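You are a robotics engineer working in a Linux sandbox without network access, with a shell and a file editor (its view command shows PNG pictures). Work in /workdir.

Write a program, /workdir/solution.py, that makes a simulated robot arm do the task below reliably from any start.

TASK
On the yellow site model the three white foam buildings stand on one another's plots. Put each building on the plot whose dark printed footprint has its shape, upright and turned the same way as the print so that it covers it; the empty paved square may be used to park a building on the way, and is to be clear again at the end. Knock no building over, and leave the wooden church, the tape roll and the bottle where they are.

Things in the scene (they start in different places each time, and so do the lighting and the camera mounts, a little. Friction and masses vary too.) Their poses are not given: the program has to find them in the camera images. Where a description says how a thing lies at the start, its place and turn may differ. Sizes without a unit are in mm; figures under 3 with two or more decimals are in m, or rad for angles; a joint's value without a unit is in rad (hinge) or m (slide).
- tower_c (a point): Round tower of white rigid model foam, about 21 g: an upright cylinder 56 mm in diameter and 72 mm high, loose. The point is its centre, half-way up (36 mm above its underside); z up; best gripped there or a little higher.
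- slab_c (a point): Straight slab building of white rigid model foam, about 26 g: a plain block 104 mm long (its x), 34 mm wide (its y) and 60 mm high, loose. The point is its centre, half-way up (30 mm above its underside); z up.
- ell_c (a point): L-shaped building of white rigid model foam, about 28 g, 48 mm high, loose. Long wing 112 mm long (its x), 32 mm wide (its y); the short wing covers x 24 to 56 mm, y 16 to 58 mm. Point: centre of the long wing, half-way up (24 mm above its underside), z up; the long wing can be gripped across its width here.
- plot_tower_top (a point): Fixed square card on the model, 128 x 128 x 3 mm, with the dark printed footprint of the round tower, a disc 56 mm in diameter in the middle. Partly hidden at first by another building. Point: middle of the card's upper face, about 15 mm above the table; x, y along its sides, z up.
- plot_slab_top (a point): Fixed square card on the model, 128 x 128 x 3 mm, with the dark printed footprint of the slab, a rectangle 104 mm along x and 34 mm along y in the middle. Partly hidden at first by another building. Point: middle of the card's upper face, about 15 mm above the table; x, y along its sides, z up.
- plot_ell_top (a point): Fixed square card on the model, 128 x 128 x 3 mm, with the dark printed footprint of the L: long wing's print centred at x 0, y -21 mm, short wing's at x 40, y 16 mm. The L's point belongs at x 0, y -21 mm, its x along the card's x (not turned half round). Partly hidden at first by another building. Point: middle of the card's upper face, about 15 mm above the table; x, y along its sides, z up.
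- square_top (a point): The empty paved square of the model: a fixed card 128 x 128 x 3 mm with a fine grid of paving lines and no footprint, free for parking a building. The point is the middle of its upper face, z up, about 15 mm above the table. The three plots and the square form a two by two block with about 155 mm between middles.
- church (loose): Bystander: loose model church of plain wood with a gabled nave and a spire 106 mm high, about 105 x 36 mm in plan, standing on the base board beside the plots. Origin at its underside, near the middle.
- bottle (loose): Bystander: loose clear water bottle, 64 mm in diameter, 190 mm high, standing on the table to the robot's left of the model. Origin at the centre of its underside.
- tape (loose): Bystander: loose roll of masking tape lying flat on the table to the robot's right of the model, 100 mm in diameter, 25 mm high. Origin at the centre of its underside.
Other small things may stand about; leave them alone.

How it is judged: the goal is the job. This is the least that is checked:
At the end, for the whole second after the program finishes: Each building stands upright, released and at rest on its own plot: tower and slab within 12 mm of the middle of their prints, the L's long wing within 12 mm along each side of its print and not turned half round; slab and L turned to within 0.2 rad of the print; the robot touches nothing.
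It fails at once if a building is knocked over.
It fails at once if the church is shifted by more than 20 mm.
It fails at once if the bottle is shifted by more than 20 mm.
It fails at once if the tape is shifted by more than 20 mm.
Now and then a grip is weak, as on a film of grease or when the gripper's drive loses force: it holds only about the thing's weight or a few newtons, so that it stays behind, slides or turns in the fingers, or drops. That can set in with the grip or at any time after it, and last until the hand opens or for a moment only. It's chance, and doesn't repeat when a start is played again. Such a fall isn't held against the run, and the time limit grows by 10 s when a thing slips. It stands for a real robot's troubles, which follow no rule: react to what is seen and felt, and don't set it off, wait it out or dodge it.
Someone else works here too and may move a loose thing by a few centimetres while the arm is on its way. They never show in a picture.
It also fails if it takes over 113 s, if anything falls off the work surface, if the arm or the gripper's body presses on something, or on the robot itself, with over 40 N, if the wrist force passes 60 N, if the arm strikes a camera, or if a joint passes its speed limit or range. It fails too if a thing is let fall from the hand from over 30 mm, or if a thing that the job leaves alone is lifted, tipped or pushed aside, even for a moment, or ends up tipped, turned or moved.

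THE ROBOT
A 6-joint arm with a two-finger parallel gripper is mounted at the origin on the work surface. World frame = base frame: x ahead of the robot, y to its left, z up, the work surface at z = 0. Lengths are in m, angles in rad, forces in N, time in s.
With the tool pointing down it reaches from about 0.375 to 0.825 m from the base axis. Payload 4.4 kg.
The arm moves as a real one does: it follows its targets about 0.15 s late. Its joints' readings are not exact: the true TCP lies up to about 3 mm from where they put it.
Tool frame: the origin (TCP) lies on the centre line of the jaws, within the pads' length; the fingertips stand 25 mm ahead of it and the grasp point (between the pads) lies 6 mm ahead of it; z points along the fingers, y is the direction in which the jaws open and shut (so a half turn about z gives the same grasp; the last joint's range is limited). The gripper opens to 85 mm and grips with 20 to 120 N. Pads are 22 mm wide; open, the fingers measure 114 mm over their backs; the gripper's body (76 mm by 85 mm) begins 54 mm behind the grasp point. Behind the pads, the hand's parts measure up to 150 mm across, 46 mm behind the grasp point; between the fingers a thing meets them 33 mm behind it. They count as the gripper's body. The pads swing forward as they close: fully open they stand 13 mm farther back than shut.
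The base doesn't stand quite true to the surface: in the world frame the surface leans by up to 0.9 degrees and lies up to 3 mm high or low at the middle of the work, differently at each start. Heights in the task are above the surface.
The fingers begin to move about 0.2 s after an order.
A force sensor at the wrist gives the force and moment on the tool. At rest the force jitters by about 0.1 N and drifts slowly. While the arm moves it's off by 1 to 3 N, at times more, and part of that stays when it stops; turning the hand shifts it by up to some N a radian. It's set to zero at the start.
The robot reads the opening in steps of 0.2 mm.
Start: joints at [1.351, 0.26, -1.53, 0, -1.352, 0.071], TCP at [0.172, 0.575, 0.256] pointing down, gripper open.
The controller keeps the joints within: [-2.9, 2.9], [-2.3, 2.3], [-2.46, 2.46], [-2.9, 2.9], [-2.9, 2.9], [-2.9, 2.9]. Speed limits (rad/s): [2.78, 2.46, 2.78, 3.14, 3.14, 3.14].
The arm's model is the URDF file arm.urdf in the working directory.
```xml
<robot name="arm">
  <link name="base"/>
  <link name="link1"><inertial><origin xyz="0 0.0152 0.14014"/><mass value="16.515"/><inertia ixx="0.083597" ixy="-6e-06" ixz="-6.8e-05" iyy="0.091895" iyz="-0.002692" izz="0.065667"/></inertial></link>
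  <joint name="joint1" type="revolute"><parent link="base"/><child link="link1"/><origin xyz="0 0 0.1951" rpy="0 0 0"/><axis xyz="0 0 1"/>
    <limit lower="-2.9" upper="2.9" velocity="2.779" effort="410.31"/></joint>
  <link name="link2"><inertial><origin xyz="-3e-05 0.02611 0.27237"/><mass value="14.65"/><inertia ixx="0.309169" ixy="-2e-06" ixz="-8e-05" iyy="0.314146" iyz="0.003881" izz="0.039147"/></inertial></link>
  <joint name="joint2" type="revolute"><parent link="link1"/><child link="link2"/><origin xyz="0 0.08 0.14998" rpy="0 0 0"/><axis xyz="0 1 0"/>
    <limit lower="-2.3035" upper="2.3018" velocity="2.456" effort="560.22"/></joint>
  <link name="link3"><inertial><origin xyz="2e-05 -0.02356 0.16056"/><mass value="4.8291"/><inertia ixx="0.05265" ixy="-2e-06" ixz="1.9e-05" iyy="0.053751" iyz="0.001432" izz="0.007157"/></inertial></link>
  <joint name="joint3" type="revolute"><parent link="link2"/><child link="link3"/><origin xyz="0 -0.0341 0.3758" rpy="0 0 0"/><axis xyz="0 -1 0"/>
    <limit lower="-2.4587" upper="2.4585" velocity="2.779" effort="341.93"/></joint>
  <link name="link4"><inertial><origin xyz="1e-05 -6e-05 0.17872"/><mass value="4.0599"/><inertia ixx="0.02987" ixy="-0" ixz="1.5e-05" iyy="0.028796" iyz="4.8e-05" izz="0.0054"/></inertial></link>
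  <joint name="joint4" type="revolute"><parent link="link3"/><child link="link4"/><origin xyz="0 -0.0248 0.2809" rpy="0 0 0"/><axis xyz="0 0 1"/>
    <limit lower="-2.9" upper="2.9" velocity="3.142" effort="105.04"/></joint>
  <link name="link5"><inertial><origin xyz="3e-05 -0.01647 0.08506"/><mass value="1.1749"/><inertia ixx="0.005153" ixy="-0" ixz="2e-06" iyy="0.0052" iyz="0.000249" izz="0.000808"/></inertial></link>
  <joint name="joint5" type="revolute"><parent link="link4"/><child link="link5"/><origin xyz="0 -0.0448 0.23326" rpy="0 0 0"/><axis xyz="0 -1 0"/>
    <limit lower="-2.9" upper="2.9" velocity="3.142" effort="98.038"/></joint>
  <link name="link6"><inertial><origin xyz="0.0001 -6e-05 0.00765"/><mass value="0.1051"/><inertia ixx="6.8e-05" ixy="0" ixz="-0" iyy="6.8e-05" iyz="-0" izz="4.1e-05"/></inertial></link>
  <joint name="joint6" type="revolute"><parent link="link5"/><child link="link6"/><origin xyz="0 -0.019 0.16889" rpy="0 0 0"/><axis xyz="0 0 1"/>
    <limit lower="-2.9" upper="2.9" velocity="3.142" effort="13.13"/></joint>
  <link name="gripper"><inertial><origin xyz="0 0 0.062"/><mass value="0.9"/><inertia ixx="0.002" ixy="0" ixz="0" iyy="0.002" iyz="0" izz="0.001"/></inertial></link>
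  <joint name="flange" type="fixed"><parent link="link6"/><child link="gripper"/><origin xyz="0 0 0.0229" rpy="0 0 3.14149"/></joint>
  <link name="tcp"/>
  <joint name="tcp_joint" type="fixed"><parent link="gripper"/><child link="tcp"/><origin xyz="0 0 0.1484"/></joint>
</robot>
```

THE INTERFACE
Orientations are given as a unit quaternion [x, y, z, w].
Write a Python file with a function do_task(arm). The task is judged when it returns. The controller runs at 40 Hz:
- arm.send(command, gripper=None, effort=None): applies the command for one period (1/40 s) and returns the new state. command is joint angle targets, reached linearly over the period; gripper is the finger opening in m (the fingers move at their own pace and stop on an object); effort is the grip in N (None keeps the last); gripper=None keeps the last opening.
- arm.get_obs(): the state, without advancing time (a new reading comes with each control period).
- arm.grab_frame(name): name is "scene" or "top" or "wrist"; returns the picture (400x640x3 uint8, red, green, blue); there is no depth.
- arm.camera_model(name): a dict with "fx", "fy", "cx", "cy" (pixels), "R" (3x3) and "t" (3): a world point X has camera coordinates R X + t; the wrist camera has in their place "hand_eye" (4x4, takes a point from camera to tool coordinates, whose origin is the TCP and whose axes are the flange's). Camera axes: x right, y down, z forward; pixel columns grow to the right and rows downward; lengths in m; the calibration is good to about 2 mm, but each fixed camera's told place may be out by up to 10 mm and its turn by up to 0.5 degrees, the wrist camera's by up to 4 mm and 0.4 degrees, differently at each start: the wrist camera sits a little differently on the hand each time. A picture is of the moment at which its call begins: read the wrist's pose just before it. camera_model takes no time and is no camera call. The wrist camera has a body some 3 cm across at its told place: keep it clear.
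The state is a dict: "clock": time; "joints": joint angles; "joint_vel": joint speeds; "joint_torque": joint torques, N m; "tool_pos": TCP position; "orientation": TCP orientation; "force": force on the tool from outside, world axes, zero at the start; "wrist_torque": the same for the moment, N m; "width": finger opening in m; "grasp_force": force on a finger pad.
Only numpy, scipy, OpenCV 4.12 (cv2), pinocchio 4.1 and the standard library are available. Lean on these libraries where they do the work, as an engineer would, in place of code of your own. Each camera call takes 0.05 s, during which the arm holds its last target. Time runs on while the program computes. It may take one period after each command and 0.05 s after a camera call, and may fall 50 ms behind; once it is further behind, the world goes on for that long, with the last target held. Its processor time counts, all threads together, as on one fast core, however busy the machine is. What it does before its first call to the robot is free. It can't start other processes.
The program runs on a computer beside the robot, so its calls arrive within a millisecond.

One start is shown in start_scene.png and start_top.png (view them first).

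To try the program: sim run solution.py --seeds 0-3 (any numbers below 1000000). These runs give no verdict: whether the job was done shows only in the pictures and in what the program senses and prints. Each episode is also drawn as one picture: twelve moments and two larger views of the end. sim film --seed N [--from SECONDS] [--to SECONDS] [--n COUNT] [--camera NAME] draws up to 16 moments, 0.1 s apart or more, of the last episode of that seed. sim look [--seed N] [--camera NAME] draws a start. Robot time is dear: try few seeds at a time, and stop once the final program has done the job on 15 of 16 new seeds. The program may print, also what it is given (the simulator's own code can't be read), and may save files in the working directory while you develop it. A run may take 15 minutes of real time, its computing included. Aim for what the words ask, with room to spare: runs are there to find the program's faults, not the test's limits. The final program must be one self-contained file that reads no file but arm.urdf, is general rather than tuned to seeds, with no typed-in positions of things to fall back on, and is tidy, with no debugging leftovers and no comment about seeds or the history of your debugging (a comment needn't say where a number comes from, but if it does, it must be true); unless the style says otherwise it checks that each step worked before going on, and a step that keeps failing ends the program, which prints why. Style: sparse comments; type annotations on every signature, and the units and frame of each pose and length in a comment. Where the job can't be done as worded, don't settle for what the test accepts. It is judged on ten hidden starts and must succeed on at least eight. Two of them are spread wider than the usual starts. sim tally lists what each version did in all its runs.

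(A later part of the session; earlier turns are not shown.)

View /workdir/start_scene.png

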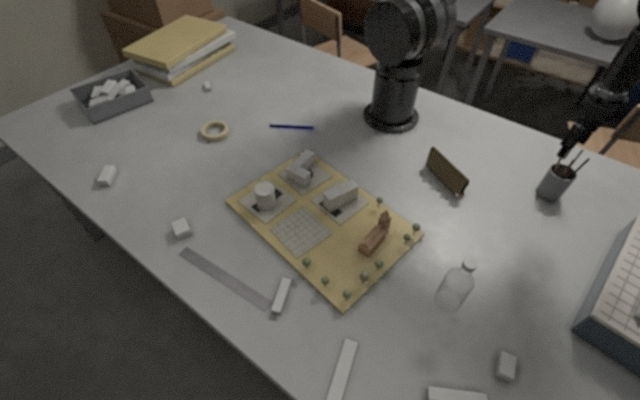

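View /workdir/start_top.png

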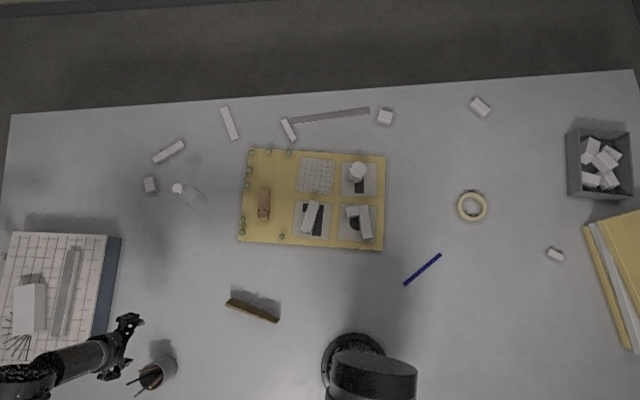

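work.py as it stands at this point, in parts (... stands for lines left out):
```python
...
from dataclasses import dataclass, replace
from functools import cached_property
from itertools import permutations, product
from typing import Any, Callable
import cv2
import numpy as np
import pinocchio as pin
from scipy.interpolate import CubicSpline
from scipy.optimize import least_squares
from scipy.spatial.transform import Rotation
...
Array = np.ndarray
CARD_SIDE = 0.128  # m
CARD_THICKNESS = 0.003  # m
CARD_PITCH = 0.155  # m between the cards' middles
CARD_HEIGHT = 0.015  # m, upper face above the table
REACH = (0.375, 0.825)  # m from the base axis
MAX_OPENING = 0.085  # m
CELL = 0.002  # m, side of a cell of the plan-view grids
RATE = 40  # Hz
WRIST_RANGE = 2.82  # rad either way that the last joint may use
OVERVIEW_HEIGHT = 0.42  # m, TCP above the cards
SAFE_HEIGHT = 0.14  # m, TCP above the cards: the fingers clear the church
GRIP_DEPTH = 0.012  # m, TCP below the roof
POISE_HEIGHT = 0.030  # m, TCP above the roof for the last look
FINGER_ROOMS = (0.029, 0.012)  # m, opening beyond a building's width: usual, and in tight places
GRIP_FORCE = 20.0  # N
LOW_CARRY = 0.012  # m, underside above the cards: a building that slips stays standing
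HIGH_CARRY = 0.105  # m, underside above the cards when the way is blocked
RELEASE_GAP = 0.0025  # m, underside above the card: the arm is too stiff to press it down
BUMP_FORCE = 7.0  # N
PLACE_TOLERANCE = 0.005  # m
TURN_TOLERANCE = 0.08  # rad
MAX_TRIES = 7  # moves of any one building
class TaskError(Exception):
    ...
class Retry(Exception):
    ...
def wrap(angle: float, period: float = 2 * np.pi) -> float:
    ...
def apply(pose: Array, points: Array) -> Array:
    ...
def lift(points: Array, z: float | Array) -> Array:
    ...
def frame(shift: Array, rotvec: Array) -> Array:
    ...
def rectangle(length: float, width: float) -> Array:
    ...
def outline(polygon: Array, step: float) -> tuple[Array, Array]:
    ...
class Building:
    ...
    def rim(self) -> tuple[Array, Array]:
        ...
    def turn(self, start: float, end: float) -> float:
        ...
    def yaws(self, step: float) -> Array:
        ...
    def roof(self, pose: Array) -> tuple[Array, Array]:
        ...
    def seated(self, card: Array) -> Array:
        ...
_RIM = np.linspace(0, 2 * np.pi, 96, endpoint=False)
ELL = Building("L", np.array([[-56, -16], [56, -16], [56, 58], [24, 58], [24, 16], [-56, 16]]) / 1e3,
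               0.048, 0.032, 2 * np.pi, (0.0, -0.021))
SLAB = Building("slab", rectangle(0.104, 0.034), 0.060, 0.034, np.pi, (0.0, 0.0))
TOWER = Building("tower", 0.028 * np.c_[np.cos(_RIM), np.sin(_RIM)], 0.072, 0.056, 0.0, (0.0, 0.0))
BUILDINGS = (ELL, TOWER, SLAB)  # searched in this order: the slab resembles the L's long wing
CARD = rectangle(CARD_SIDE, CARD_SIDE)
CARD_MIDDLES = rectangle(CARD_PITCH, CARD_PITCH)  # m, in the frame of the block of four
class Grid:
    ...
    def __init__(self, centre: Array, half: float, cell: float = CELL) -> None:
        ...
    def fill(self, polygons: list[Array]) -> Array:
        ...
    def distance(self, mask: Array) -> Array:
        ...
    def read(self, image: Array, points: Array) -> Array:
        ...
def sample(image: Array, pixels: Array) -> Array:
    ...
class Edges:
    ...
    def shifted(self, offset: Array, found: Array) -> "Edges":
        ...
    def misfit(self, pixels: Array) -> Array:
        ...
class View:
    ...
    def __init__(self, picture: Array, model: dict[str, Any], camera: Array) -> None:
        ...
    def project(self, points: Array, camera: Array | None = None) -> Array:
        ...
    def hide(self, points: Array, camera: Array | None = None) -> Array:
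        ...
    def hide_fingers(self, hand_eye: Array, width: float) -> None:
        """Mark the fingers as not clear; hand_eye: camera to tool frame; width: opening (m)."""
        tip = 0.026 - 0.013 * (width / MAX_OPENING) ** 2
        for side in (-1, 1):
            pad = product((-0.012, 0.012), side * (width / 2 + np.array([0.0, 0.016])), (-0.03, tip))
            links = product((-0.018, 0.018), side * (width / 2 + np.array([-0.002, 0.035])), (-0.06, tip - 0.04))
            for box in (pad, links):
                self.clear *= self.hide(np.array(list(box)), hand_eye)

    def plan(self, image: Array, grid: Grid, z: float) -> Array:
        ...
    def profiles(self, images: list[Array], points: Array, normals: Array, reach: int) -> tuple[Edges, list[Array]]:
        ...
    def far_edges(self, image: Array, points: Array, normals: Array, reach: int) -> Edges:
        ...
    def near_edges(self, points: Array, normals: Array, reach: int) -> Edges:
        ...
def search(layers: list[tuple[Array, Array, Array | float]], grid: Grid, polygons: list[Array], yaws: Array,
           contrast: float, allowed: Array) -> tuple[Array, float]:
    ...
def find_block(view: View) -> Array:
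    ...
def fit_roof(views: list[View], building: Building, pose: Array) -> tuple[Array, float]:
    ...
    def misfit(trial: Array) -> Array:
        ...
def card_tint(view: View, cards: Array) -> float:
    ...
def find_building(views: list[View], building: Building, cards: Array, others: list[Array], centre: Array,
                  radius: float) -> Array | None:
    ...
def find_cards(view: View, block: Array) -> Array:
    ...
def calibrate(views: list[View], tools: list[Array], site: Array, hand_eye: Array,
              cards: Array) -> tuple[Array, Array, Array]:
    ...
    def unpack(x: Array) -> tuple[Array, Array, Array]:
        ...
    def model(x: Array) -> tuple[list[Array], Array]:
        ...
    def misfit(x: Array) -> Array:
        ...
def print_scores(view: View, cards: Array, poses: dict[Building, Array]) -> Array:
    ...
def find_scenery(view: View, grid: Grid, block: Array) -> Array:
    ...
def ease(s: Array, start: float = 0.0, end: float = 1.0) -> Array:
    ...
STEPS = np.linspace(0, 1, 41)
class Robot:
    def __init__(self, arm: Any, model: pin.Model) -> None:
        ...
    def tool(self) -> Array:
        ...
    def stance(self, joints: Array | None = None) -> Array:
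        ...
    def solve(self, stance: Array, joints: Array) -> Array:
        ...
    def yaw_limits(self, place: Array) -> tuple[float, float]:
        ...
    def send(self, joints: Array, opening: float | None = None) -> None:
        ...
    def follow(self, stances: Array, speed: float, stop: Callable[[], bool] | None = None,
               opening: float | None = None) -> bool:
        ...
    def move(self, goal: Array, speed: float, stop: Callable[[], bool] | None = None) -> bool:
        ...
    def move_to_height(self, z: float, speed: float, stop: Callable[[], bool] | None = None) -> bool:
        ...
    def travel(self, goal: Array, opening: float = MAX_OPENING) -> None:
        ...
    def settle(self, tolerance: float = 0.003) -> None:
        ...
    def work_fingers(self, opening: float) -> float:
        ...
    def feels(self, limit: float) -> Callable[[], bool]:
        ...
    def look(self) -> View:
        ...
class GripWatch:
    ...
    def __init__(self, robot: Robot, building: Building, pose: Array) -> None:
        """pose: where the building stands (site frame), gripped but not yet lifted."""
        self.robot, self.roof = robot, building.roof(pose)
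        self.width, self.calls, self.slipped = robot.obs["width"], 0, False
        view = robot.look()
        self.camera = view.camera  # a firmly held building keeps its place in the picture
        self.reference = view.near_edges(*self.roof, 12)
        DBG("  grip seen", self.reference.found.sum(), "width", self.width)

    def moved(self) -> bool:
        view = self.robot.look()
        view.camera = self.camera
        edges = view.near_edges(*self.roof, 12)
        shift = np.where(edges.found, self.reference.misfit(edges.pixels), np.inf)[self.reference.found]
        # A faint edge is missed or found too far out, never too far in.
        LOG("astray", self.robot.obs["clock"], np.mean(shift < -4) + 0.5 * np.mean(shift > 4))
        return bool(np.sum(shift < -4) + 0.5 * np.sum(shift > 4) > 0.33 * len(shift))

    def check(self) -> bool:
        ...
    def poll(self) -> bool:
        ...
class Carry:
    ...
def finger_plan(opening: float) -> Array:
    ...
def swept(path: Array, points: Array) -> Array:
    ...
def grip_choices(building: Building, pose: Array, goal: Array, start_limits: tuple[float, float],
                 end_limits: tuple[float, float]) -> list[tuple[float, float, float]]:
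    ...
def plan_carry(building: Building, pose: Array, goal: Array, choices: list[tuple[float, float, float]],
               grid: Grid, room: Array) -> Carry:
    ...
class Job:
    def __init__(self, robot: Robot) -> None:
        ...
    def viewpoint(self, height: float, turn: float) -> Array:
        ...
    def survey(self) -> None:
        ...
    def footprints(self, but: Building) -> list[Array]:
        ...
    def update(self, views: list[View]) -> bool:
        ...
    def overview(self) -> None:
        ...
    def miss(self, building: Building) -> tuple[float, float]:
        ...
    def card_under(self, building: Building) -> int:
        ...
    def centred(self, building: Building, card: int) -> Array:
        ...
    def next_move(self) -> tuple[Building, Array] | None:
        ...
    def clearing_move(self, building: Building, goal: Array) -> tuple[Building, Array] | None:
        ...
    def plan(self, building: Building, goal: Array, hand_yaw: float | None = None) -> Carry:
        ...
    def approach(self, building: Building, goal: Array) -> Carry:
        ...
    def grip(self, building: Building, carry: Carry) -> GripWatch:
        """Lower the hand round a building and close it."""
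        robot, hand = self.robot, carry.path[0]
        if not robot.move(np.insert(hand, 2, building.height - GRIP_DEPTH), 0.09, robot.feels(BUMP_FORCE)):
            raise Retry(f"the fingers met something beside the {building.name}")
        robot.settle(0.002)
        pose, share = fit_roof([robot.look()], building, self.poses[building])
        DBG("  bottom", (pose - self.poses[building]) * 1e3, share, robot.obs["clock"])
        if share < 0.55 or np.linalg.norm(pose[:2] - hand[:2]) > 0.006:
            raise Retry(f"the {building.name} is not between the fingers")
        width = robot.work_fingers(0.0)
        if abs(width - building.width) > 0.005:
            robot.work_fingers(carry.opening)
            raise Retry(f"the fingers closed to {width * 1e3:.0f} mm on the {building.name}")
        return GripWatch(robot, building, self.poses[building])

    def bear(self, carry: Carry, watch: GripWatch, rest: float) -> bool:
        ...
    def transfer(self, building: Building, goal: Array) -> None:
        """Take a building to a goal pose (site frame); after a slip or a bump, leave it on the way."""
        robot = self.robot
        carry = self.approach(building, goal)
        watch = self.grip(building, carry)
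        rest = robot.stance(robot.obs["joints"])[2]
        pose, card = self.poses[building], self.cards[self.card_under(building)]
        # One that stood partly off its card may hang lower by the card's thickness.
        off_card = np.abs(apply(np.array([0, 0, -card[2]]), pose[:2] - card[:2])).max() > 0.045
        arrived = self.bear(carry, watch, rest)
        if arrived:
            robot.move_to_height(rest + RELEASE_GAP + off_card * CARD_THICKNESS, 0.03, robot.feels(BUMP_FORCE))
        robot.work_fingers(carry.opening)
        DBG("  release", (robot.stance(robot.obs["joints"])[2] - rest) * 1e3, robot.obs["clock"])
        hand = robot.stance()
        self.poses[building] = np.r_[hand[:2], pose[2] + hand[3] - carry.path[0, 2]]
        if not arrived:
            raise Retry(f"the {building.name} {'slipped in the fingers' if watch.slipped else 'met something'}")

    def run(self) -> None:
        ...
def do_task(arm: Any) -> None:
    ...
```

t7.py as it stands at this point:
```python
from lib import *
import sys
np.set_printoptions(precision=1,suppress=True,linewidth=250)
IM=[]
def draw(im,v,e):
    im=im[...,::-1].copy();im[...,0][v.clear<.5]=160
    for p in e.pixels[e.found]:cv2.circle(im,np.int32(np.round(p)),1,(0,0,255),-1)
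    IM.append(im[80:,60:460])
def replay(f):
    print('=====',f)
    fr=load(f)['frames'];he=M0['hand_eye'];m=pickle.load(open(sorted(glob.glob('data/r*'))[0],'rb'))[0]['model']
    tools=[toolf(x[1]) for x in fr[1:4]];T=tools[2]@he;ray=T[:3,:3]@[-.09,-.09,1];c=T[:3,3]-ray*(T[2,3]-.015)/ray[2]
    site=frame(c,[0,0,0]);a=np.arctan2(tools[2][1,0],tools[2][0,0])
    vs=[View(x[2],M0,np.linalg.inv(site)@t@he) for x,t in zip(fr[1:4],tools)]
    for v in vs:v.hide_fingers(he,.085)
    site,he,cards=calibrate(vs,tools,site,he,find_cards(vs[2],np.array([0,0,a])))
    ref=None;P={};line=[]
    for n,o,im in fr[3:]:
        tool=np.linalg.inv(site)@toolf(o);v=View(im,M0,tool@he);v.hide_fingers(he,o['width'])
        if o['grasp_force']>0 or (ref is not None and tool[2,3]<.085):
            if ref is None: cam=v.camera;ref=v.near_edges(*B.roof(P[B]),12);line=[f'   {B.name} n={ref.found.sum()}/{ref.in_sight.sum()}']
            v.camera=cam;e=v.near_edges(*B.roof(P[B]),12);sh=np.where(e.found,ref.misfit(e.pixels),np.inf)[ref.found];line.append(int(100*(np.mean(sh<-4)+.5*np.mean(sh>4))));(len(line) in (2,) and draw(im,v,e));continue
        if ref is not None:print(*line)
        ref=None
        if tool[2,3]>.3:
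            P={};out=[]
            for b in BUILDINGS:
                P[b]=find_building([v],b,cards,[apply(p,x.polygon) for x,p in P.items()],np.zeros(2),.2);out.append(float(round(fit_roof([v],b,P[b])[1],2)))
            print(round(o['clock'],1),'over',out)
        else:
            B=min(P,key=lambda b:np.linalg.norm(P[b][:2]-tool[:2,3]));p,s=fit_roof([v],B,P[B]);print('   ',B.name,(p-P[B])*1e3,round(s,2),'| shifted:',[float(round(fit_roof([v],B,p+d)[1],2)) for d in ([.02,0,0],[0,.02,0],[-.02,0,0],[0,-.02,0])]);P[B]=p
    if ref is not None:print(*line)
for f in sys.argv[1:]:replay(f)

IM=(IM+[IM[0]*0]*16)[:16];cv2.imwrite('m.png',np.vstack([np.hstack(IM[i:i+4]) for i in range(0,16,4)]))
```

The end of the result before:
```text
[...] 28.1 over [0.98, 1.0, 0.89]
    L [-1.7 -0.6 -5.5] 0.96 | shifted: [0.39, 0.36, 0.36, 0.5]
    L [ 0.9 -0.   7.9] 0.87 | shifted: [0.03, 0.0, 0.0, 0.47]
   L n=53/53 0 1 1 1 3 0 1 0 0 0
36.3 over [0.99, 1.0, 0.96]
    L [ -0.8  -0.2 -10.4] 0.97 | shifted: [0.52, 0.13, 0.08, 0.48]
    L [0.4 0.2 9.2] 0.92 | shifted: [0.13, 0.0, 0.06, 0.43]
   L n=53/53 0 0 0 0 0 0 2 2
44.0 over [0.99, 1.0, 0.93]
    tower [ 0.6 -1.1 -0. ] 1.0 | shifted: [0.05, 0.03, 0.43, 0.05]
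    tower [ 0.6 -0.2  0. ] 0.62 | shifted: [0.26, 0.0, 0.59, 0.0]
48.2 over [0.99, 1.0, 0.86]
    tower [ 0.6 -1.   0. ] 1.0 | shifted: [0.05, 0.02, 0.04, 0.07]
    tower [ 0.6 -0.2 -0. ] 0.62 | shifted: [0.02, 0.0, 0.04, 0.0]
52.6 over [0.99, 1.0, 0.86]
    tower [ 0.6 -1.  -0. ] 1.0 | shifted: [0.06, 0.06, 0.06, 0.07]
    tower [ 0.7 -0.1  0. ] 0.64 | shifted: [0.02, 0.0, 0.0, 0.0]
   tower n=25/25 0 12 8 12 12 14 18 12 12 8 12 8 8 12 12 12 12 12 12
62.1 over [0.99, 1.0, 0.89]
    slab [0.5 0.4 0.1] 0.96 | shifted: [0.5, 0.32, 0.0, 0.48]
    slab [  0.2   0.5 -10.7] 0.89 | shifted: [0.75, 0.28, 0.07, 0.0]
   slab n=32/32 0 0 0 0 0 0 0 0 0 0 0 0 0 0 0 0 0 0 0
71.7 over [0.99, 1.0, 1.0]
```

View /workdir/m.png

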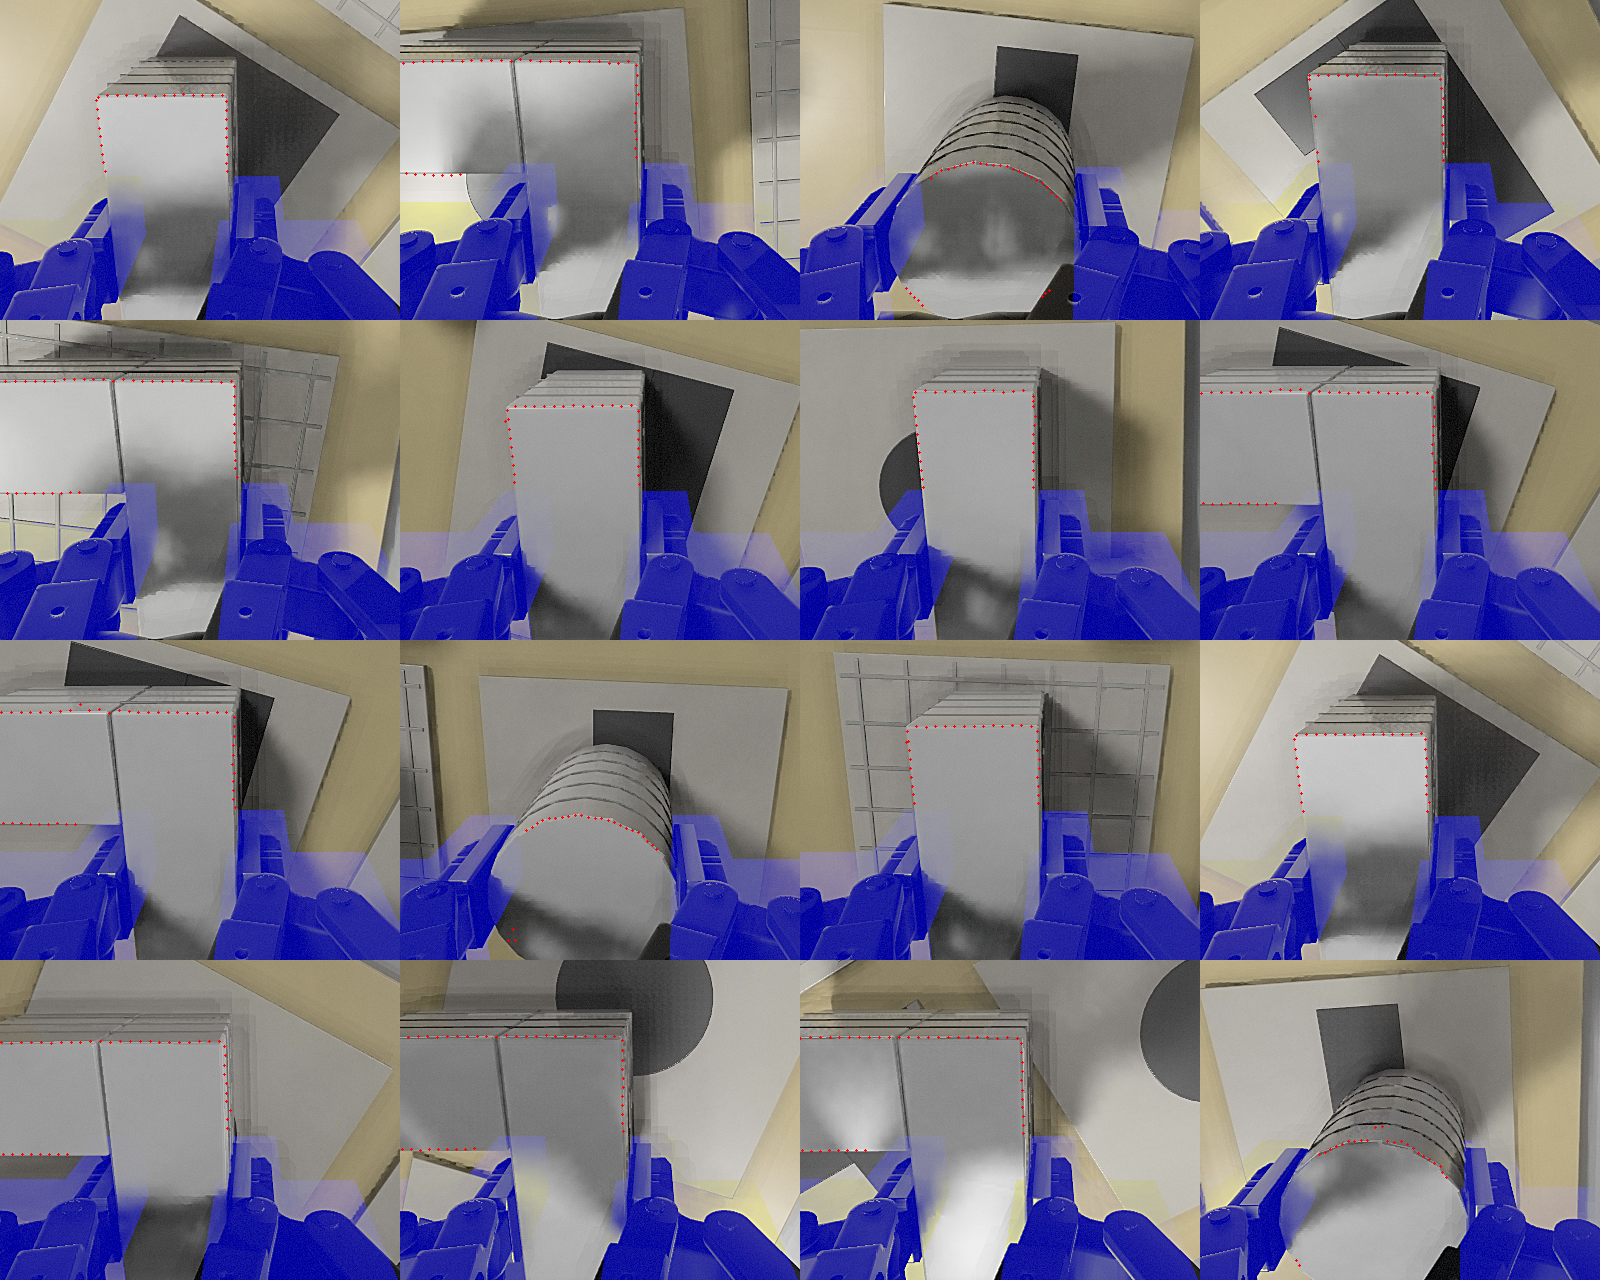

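```bash
cd /workdir; python3 - <<'E'
s=open('work.py').read()
def rep(a,b):
    global s
    assert s.count(a)==1,(s.count(a),a); s=s.replace(a,b)
rep('''            for box in (pad, links):''','''            knuckle = product((-0.02, 0.02), (0.0, side * width / 2), (-0.08, tip - 0.055))
            for box in (pad, links, knuckle):''')
rep("np.array([0.0, 0.016])","np.array([-0.001, 0.017])")
rep('''        # A faint edge is missed or found too far out, never too far in.
        LOG("astray", self.robot.obs["clock"], np.mean(shift < -4) + 0.5 * np.mean(shift > 4))
        return bool(np.sum(shift < -4) + 0.5 * np.sum(shift > 4) > 0.33 * len(shift))
''','''        # Sinking draws the edges inwards, by over 1 px per mm; a faint edge is found too far out.
        self.sag = 0.001 * float(np.clip(-np.percentile(shift, 25), 0, 5))
        LOG("astray", self.robot.obs["clock"], np.mean(shift < -5) + 0.5 * np.mean(shift > 8))
        return bool(np.mean(shift < -5) + 0.5 * np.mean(shift > 8) > 0.3)
''')
rep("edges.pixels), np.inf)","edges.pixels), 14)")
rep('''        view = robot.look()
        self.camera = view''','''        self.sag = 0.0  # m, how far it may have sunk without counting as slipped
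        view = robot.look()
        self.camera = view''')
rep('''self.reference.found.sum(), "width", self.width)
''','''self.reference.found.sum(), "width", self.width)
''')
rep('''        width = robot.work_fingers(0.0)
        if abs(width - building.width) > 0.005:
            robot.work_fingers(carry.opening)
            raise Retry(f"the fingers closed to {width * 1e3:.0f} mm on the {building.name}")
        return GripWatch(robot, building, self.poses[building])
''','''        width = robot.work_fingers(0.0)
        watch = GripWatch(robot, building, self.poses[building])
        if abs(width - building.width) > 0.005 or watch.reference.found.sum() < 6:
            robot.work_fingers(carry.opening)
            raise Retry(f"the {building.name} is not properly held (fingers {width * 1e3:.0f} mm apart)")
        return watch
''')
rep('''            robot.move_to_height(rest + RELEASE_GAP + off_card * CARD_THICKNESS, 0.03, robot.feels(BUMP_FORCE))''','''            gap = RELEASE_GAP + watch.sag + off_card * CARD_THICKNESS
            robot.move_to_height(rest + gap, 0.03, robot.feels(BUMP_FORCE))''')
rep('''- rest) * 1e3, robot.obs["clock"])''','''- rest) * 1e3, "sag", watch.sag * 1e3, robot.obs["clock"])''')
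open('work.py','w').write(s)
t=open('t7.py').read()
t=t.replace("sh<-4","sh<-5").replace("sh>4","sh>8").replace("[float(round(fit_roof([v],B,p+d)[1],2))","[(lambda q:float(round(q[1],2)) if np.linalg.norm((q[0]-p-d)[:2])<.005 else -1)(fit_roof([v],B,p+d))")
open('t7.py','w').write(t)
E
OPENBLAS_NUM_THREADS=1 python3 t7.py data/d*.pkl | grep -v over
```

```text
===== data/d1799219747826825159.pkl
    slab [-0.3  0.3  5.4] 1.0 | shifted: [-1, -1, -1, -1]
    slab [-0.3  0.3 -5.7] 1.0 | shifted: [-1, -1, 0.0, 0.0]
   slab n=32/32 0 0 0 0 0 0 0 0 0 3 3 0 3 3 3 3 3 3 3 3
===== data/d1799220026826571739.pkl
    L [ -0.9   0.9 -13.7] 0.9 | shifted: [-1, -1, -1, -1]
    L [ 0.3  0.1 10.8] 0.8 | shifted: [-1, 0.0, -1, -1]
   L n=58/60 0 1 1 1 1 1 2 5 8 10 7 5 0 0 0 0 1 1
    tower [-1. -0.  0.] 1.0 | shifted: [0.03, -1, -1, -1]
    tower [-0.9 -0.1 -0. ] 1.0 | shifted: [0.02, -1, -1, -1]
    tower [ 0.7 -0.1  0. ] 0.32 | shifted: [-1, 0.0, 0.0, -1]
   tower n=22/22 0 0 0 0 0 0 0 0 0 0 0 0 0 0 0 0 0 0 0
    slab [-0.6 -0.7 -0.4] 0.95 | shifted: [-1, 0.0, 0.0, -1]
    slab [-0.1 -0.3  0.6] 0.93 | shifted: [-1, 0.0, 0.0, -1]
   slab n=29/33 0 0 0 0 0 0 3 3 3 3 3 3 1 1 3 0 3 3 3
    L [ -0.4  -0.7 -15.2] 0.92 | shifted: [-1, -1, -1, -1]
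    L [ 0.4  0.8 16.5] 0.77 | shifted: [-1, 0.0, 0.0, -1]
   L n=60/60 0 0 0 0 0 0 0 0 0 0 0 0 0 0 0 0 0 0 0 0
===== data/d1799220037024490192.pkl
    slab [-0.4  0.8 -1.8] 1.0 | shifted: [-1, -1, -1, -1]
    slab [ 0.2  0.8 -6.2] 0.66 | shifted: [-1, -1, 0.0, 0.0]
   slab n=32/32 0 0 0 0 0 0 4 9 0 0 0 0 0 0 0 0 0 0 0
    L [ -0.5  -0.5 -10.1] 0.55 | shifted: [-1, -1, 0.08, -1]
    L [ 0.1  0.2 -2.5] 0.62 | shifted: [-1, -1, 0.0, 0.0]
   L n=35/35 0 0 0 0 0 0 0 0 0 0 0 0 0 0 0 0 0 0 0 0 0 0 0 0 0
    L [ -0.5   0.5 -21.1] 0.86 | shifted: [-1, -1, -1, -1]
    L [ 0.   0.6 10.8] 0.78 | shifted: [-1, -1, 0.0, 0.0]
   L n=59/59 0 13 15
    L [ -0.2   1.  -11.1] 0.88 | shifted: [-1, -1, -1, -1]
    L [-0.3  0.3 -2.2] 0.78 | shifted: [-1, -1, 0.0, 0.0]
   L n=59/59 0 0 0 0 1 1
    tower [-0.5 -0.8  0. ] 0.95 | shifted: [0.04, -1, -1, -1]
    tower [ 0.4 -0.1  0. ] 0.37 | shifted: [0.08, 0.0, 0.0, -1]
   tower n=21/21 0 0 0 0 0 0 0 0 0 2 0 0 7 16 14 11 4 0 2
    slab [-1.5  0.4 -1.1] 1.0 | shifted: [-1, 0.14, -1, 0.0]
    slab [ 0.4  0.5 -3.7] 0.93 | shifted: [-1, -1, 0.0, 0.0]
   slab n=32/32 0 0 0 0 0 0 0 0 0 0 0 0 0 0 0 0 0 0 0
===== data/d1799220042873702973.pkl
    slab [-0.4  0.5  3.8] 1.0 | shifted: [-1, -1, -1, 0.0]
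    slab [-0.1  0.4 -1.8] 1.0 | shifted: [-1, -1, 0.0, 0.0]
   slab n=32/32 0 0 0 0 0 0 0 0 0 3 3 0 0 0 1 3 0 0 0
    L [-2.  -0.1 -6.3] 0.96 | shifted: [-1, -1, -1, -1]
    L [-0.2 -0.4  2.3] 0.86 | shifted: [0.0, 0.0, -1, -1]
   L n=52/52 0 2 2 2 2 4 4 1 0 4 3 3 4
    L [-1.6 -0.5 -8.1] 0.97 | shifted: [-1, -1, -1, -1]
    L [1.1 0.3 1.3] 0.97 | shifted: [-1, 0.0, 0.0, -1]
   L n=52/52 0 0 0 0 0 0 0 0 0 0
    L [ -0.8  -0.1 -13.4] 0.94 | shifted: [-1, -1, 0.0, -1]
    L [0.4 0.2 9.5] 1.0 | shifted: [-1, 0.0, 0.0, -1]
   L n=53/53 0 0 0 0 0 1 1 1
    tower [ 0.6 -1.1  0. ] 1.0 | shifted: [0.05, 0.04, -1, -1]
    tower [ 0.8 -0.1 -0. ] 0.4 | shifted: [0.08, 0.0, 0.0, -1]
    tower [ 0.6 -1.  -0. ] 1.0 | shifted: [0.05, 0.33, -1, -1]
    tower [ 0.8 -0.2  0. ] 0.43 | shifted: [0.03, 0.0, 0.0, -1]
    tower [ 0.6 -1.  -0. ] 1.0 | shifted: [0.05, 0.02, -1, -1]
    tower [ 1.  -0.3  0. ] 0.35 | shifted: [0.05, 0.0, 0.0, -1]
   tower n=23/23 0 4 4 4 4 10 15 6 4 4 4 4 4 4 4 8 8 8 4
    slab [ 0.3  0.4 -0.3] 1.0 | shifted: [-1, 0.35, -1, 0.0]
    slab [  0.4   0.7 -15.2] 0.97 | shifted: [-1, -1, 0.0, 0.0]
   slab n=32/32 0 0 0 0 0 0 0 0 0 0 0 0 0 0 0 0 0 0 0
```

```bash
cd /workdir; sed -e "s/;P\[B\]=p$/;P[B]=p;(s<.8 and draw2(im,v,B,p))/" -e "s/(len(line) in (2,) and draw(im,v,e));//" -e "s/^def replay/def draw2(im,v,B,p):\n    e=v.near_edges(*B.roof(p),6);draw(im,v,e)\n    for q,k in zip(v.project(B.roof(p)[0]),e.in_sight):\n        if k:cv2.circle(IM[-1],np.int32(np.round(q-[60,80])),0,(0,255,0),-1)\ndef replay/" -e "s/im=im\[...,::-1\].copy();/im=im[...,::-1].copy();/" -e "s/IM.append(im\[80:,60:460\])/IM.append(im[80:,60:460].copy())/" -e "s/range(0,16,4)/range(0,12,4)/" t7.py > t8.py; OPENBLAS_NUM_THREADS=1 python3 t8.py data/d*.pkl >/dev/null
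```

View /workdir/m.png

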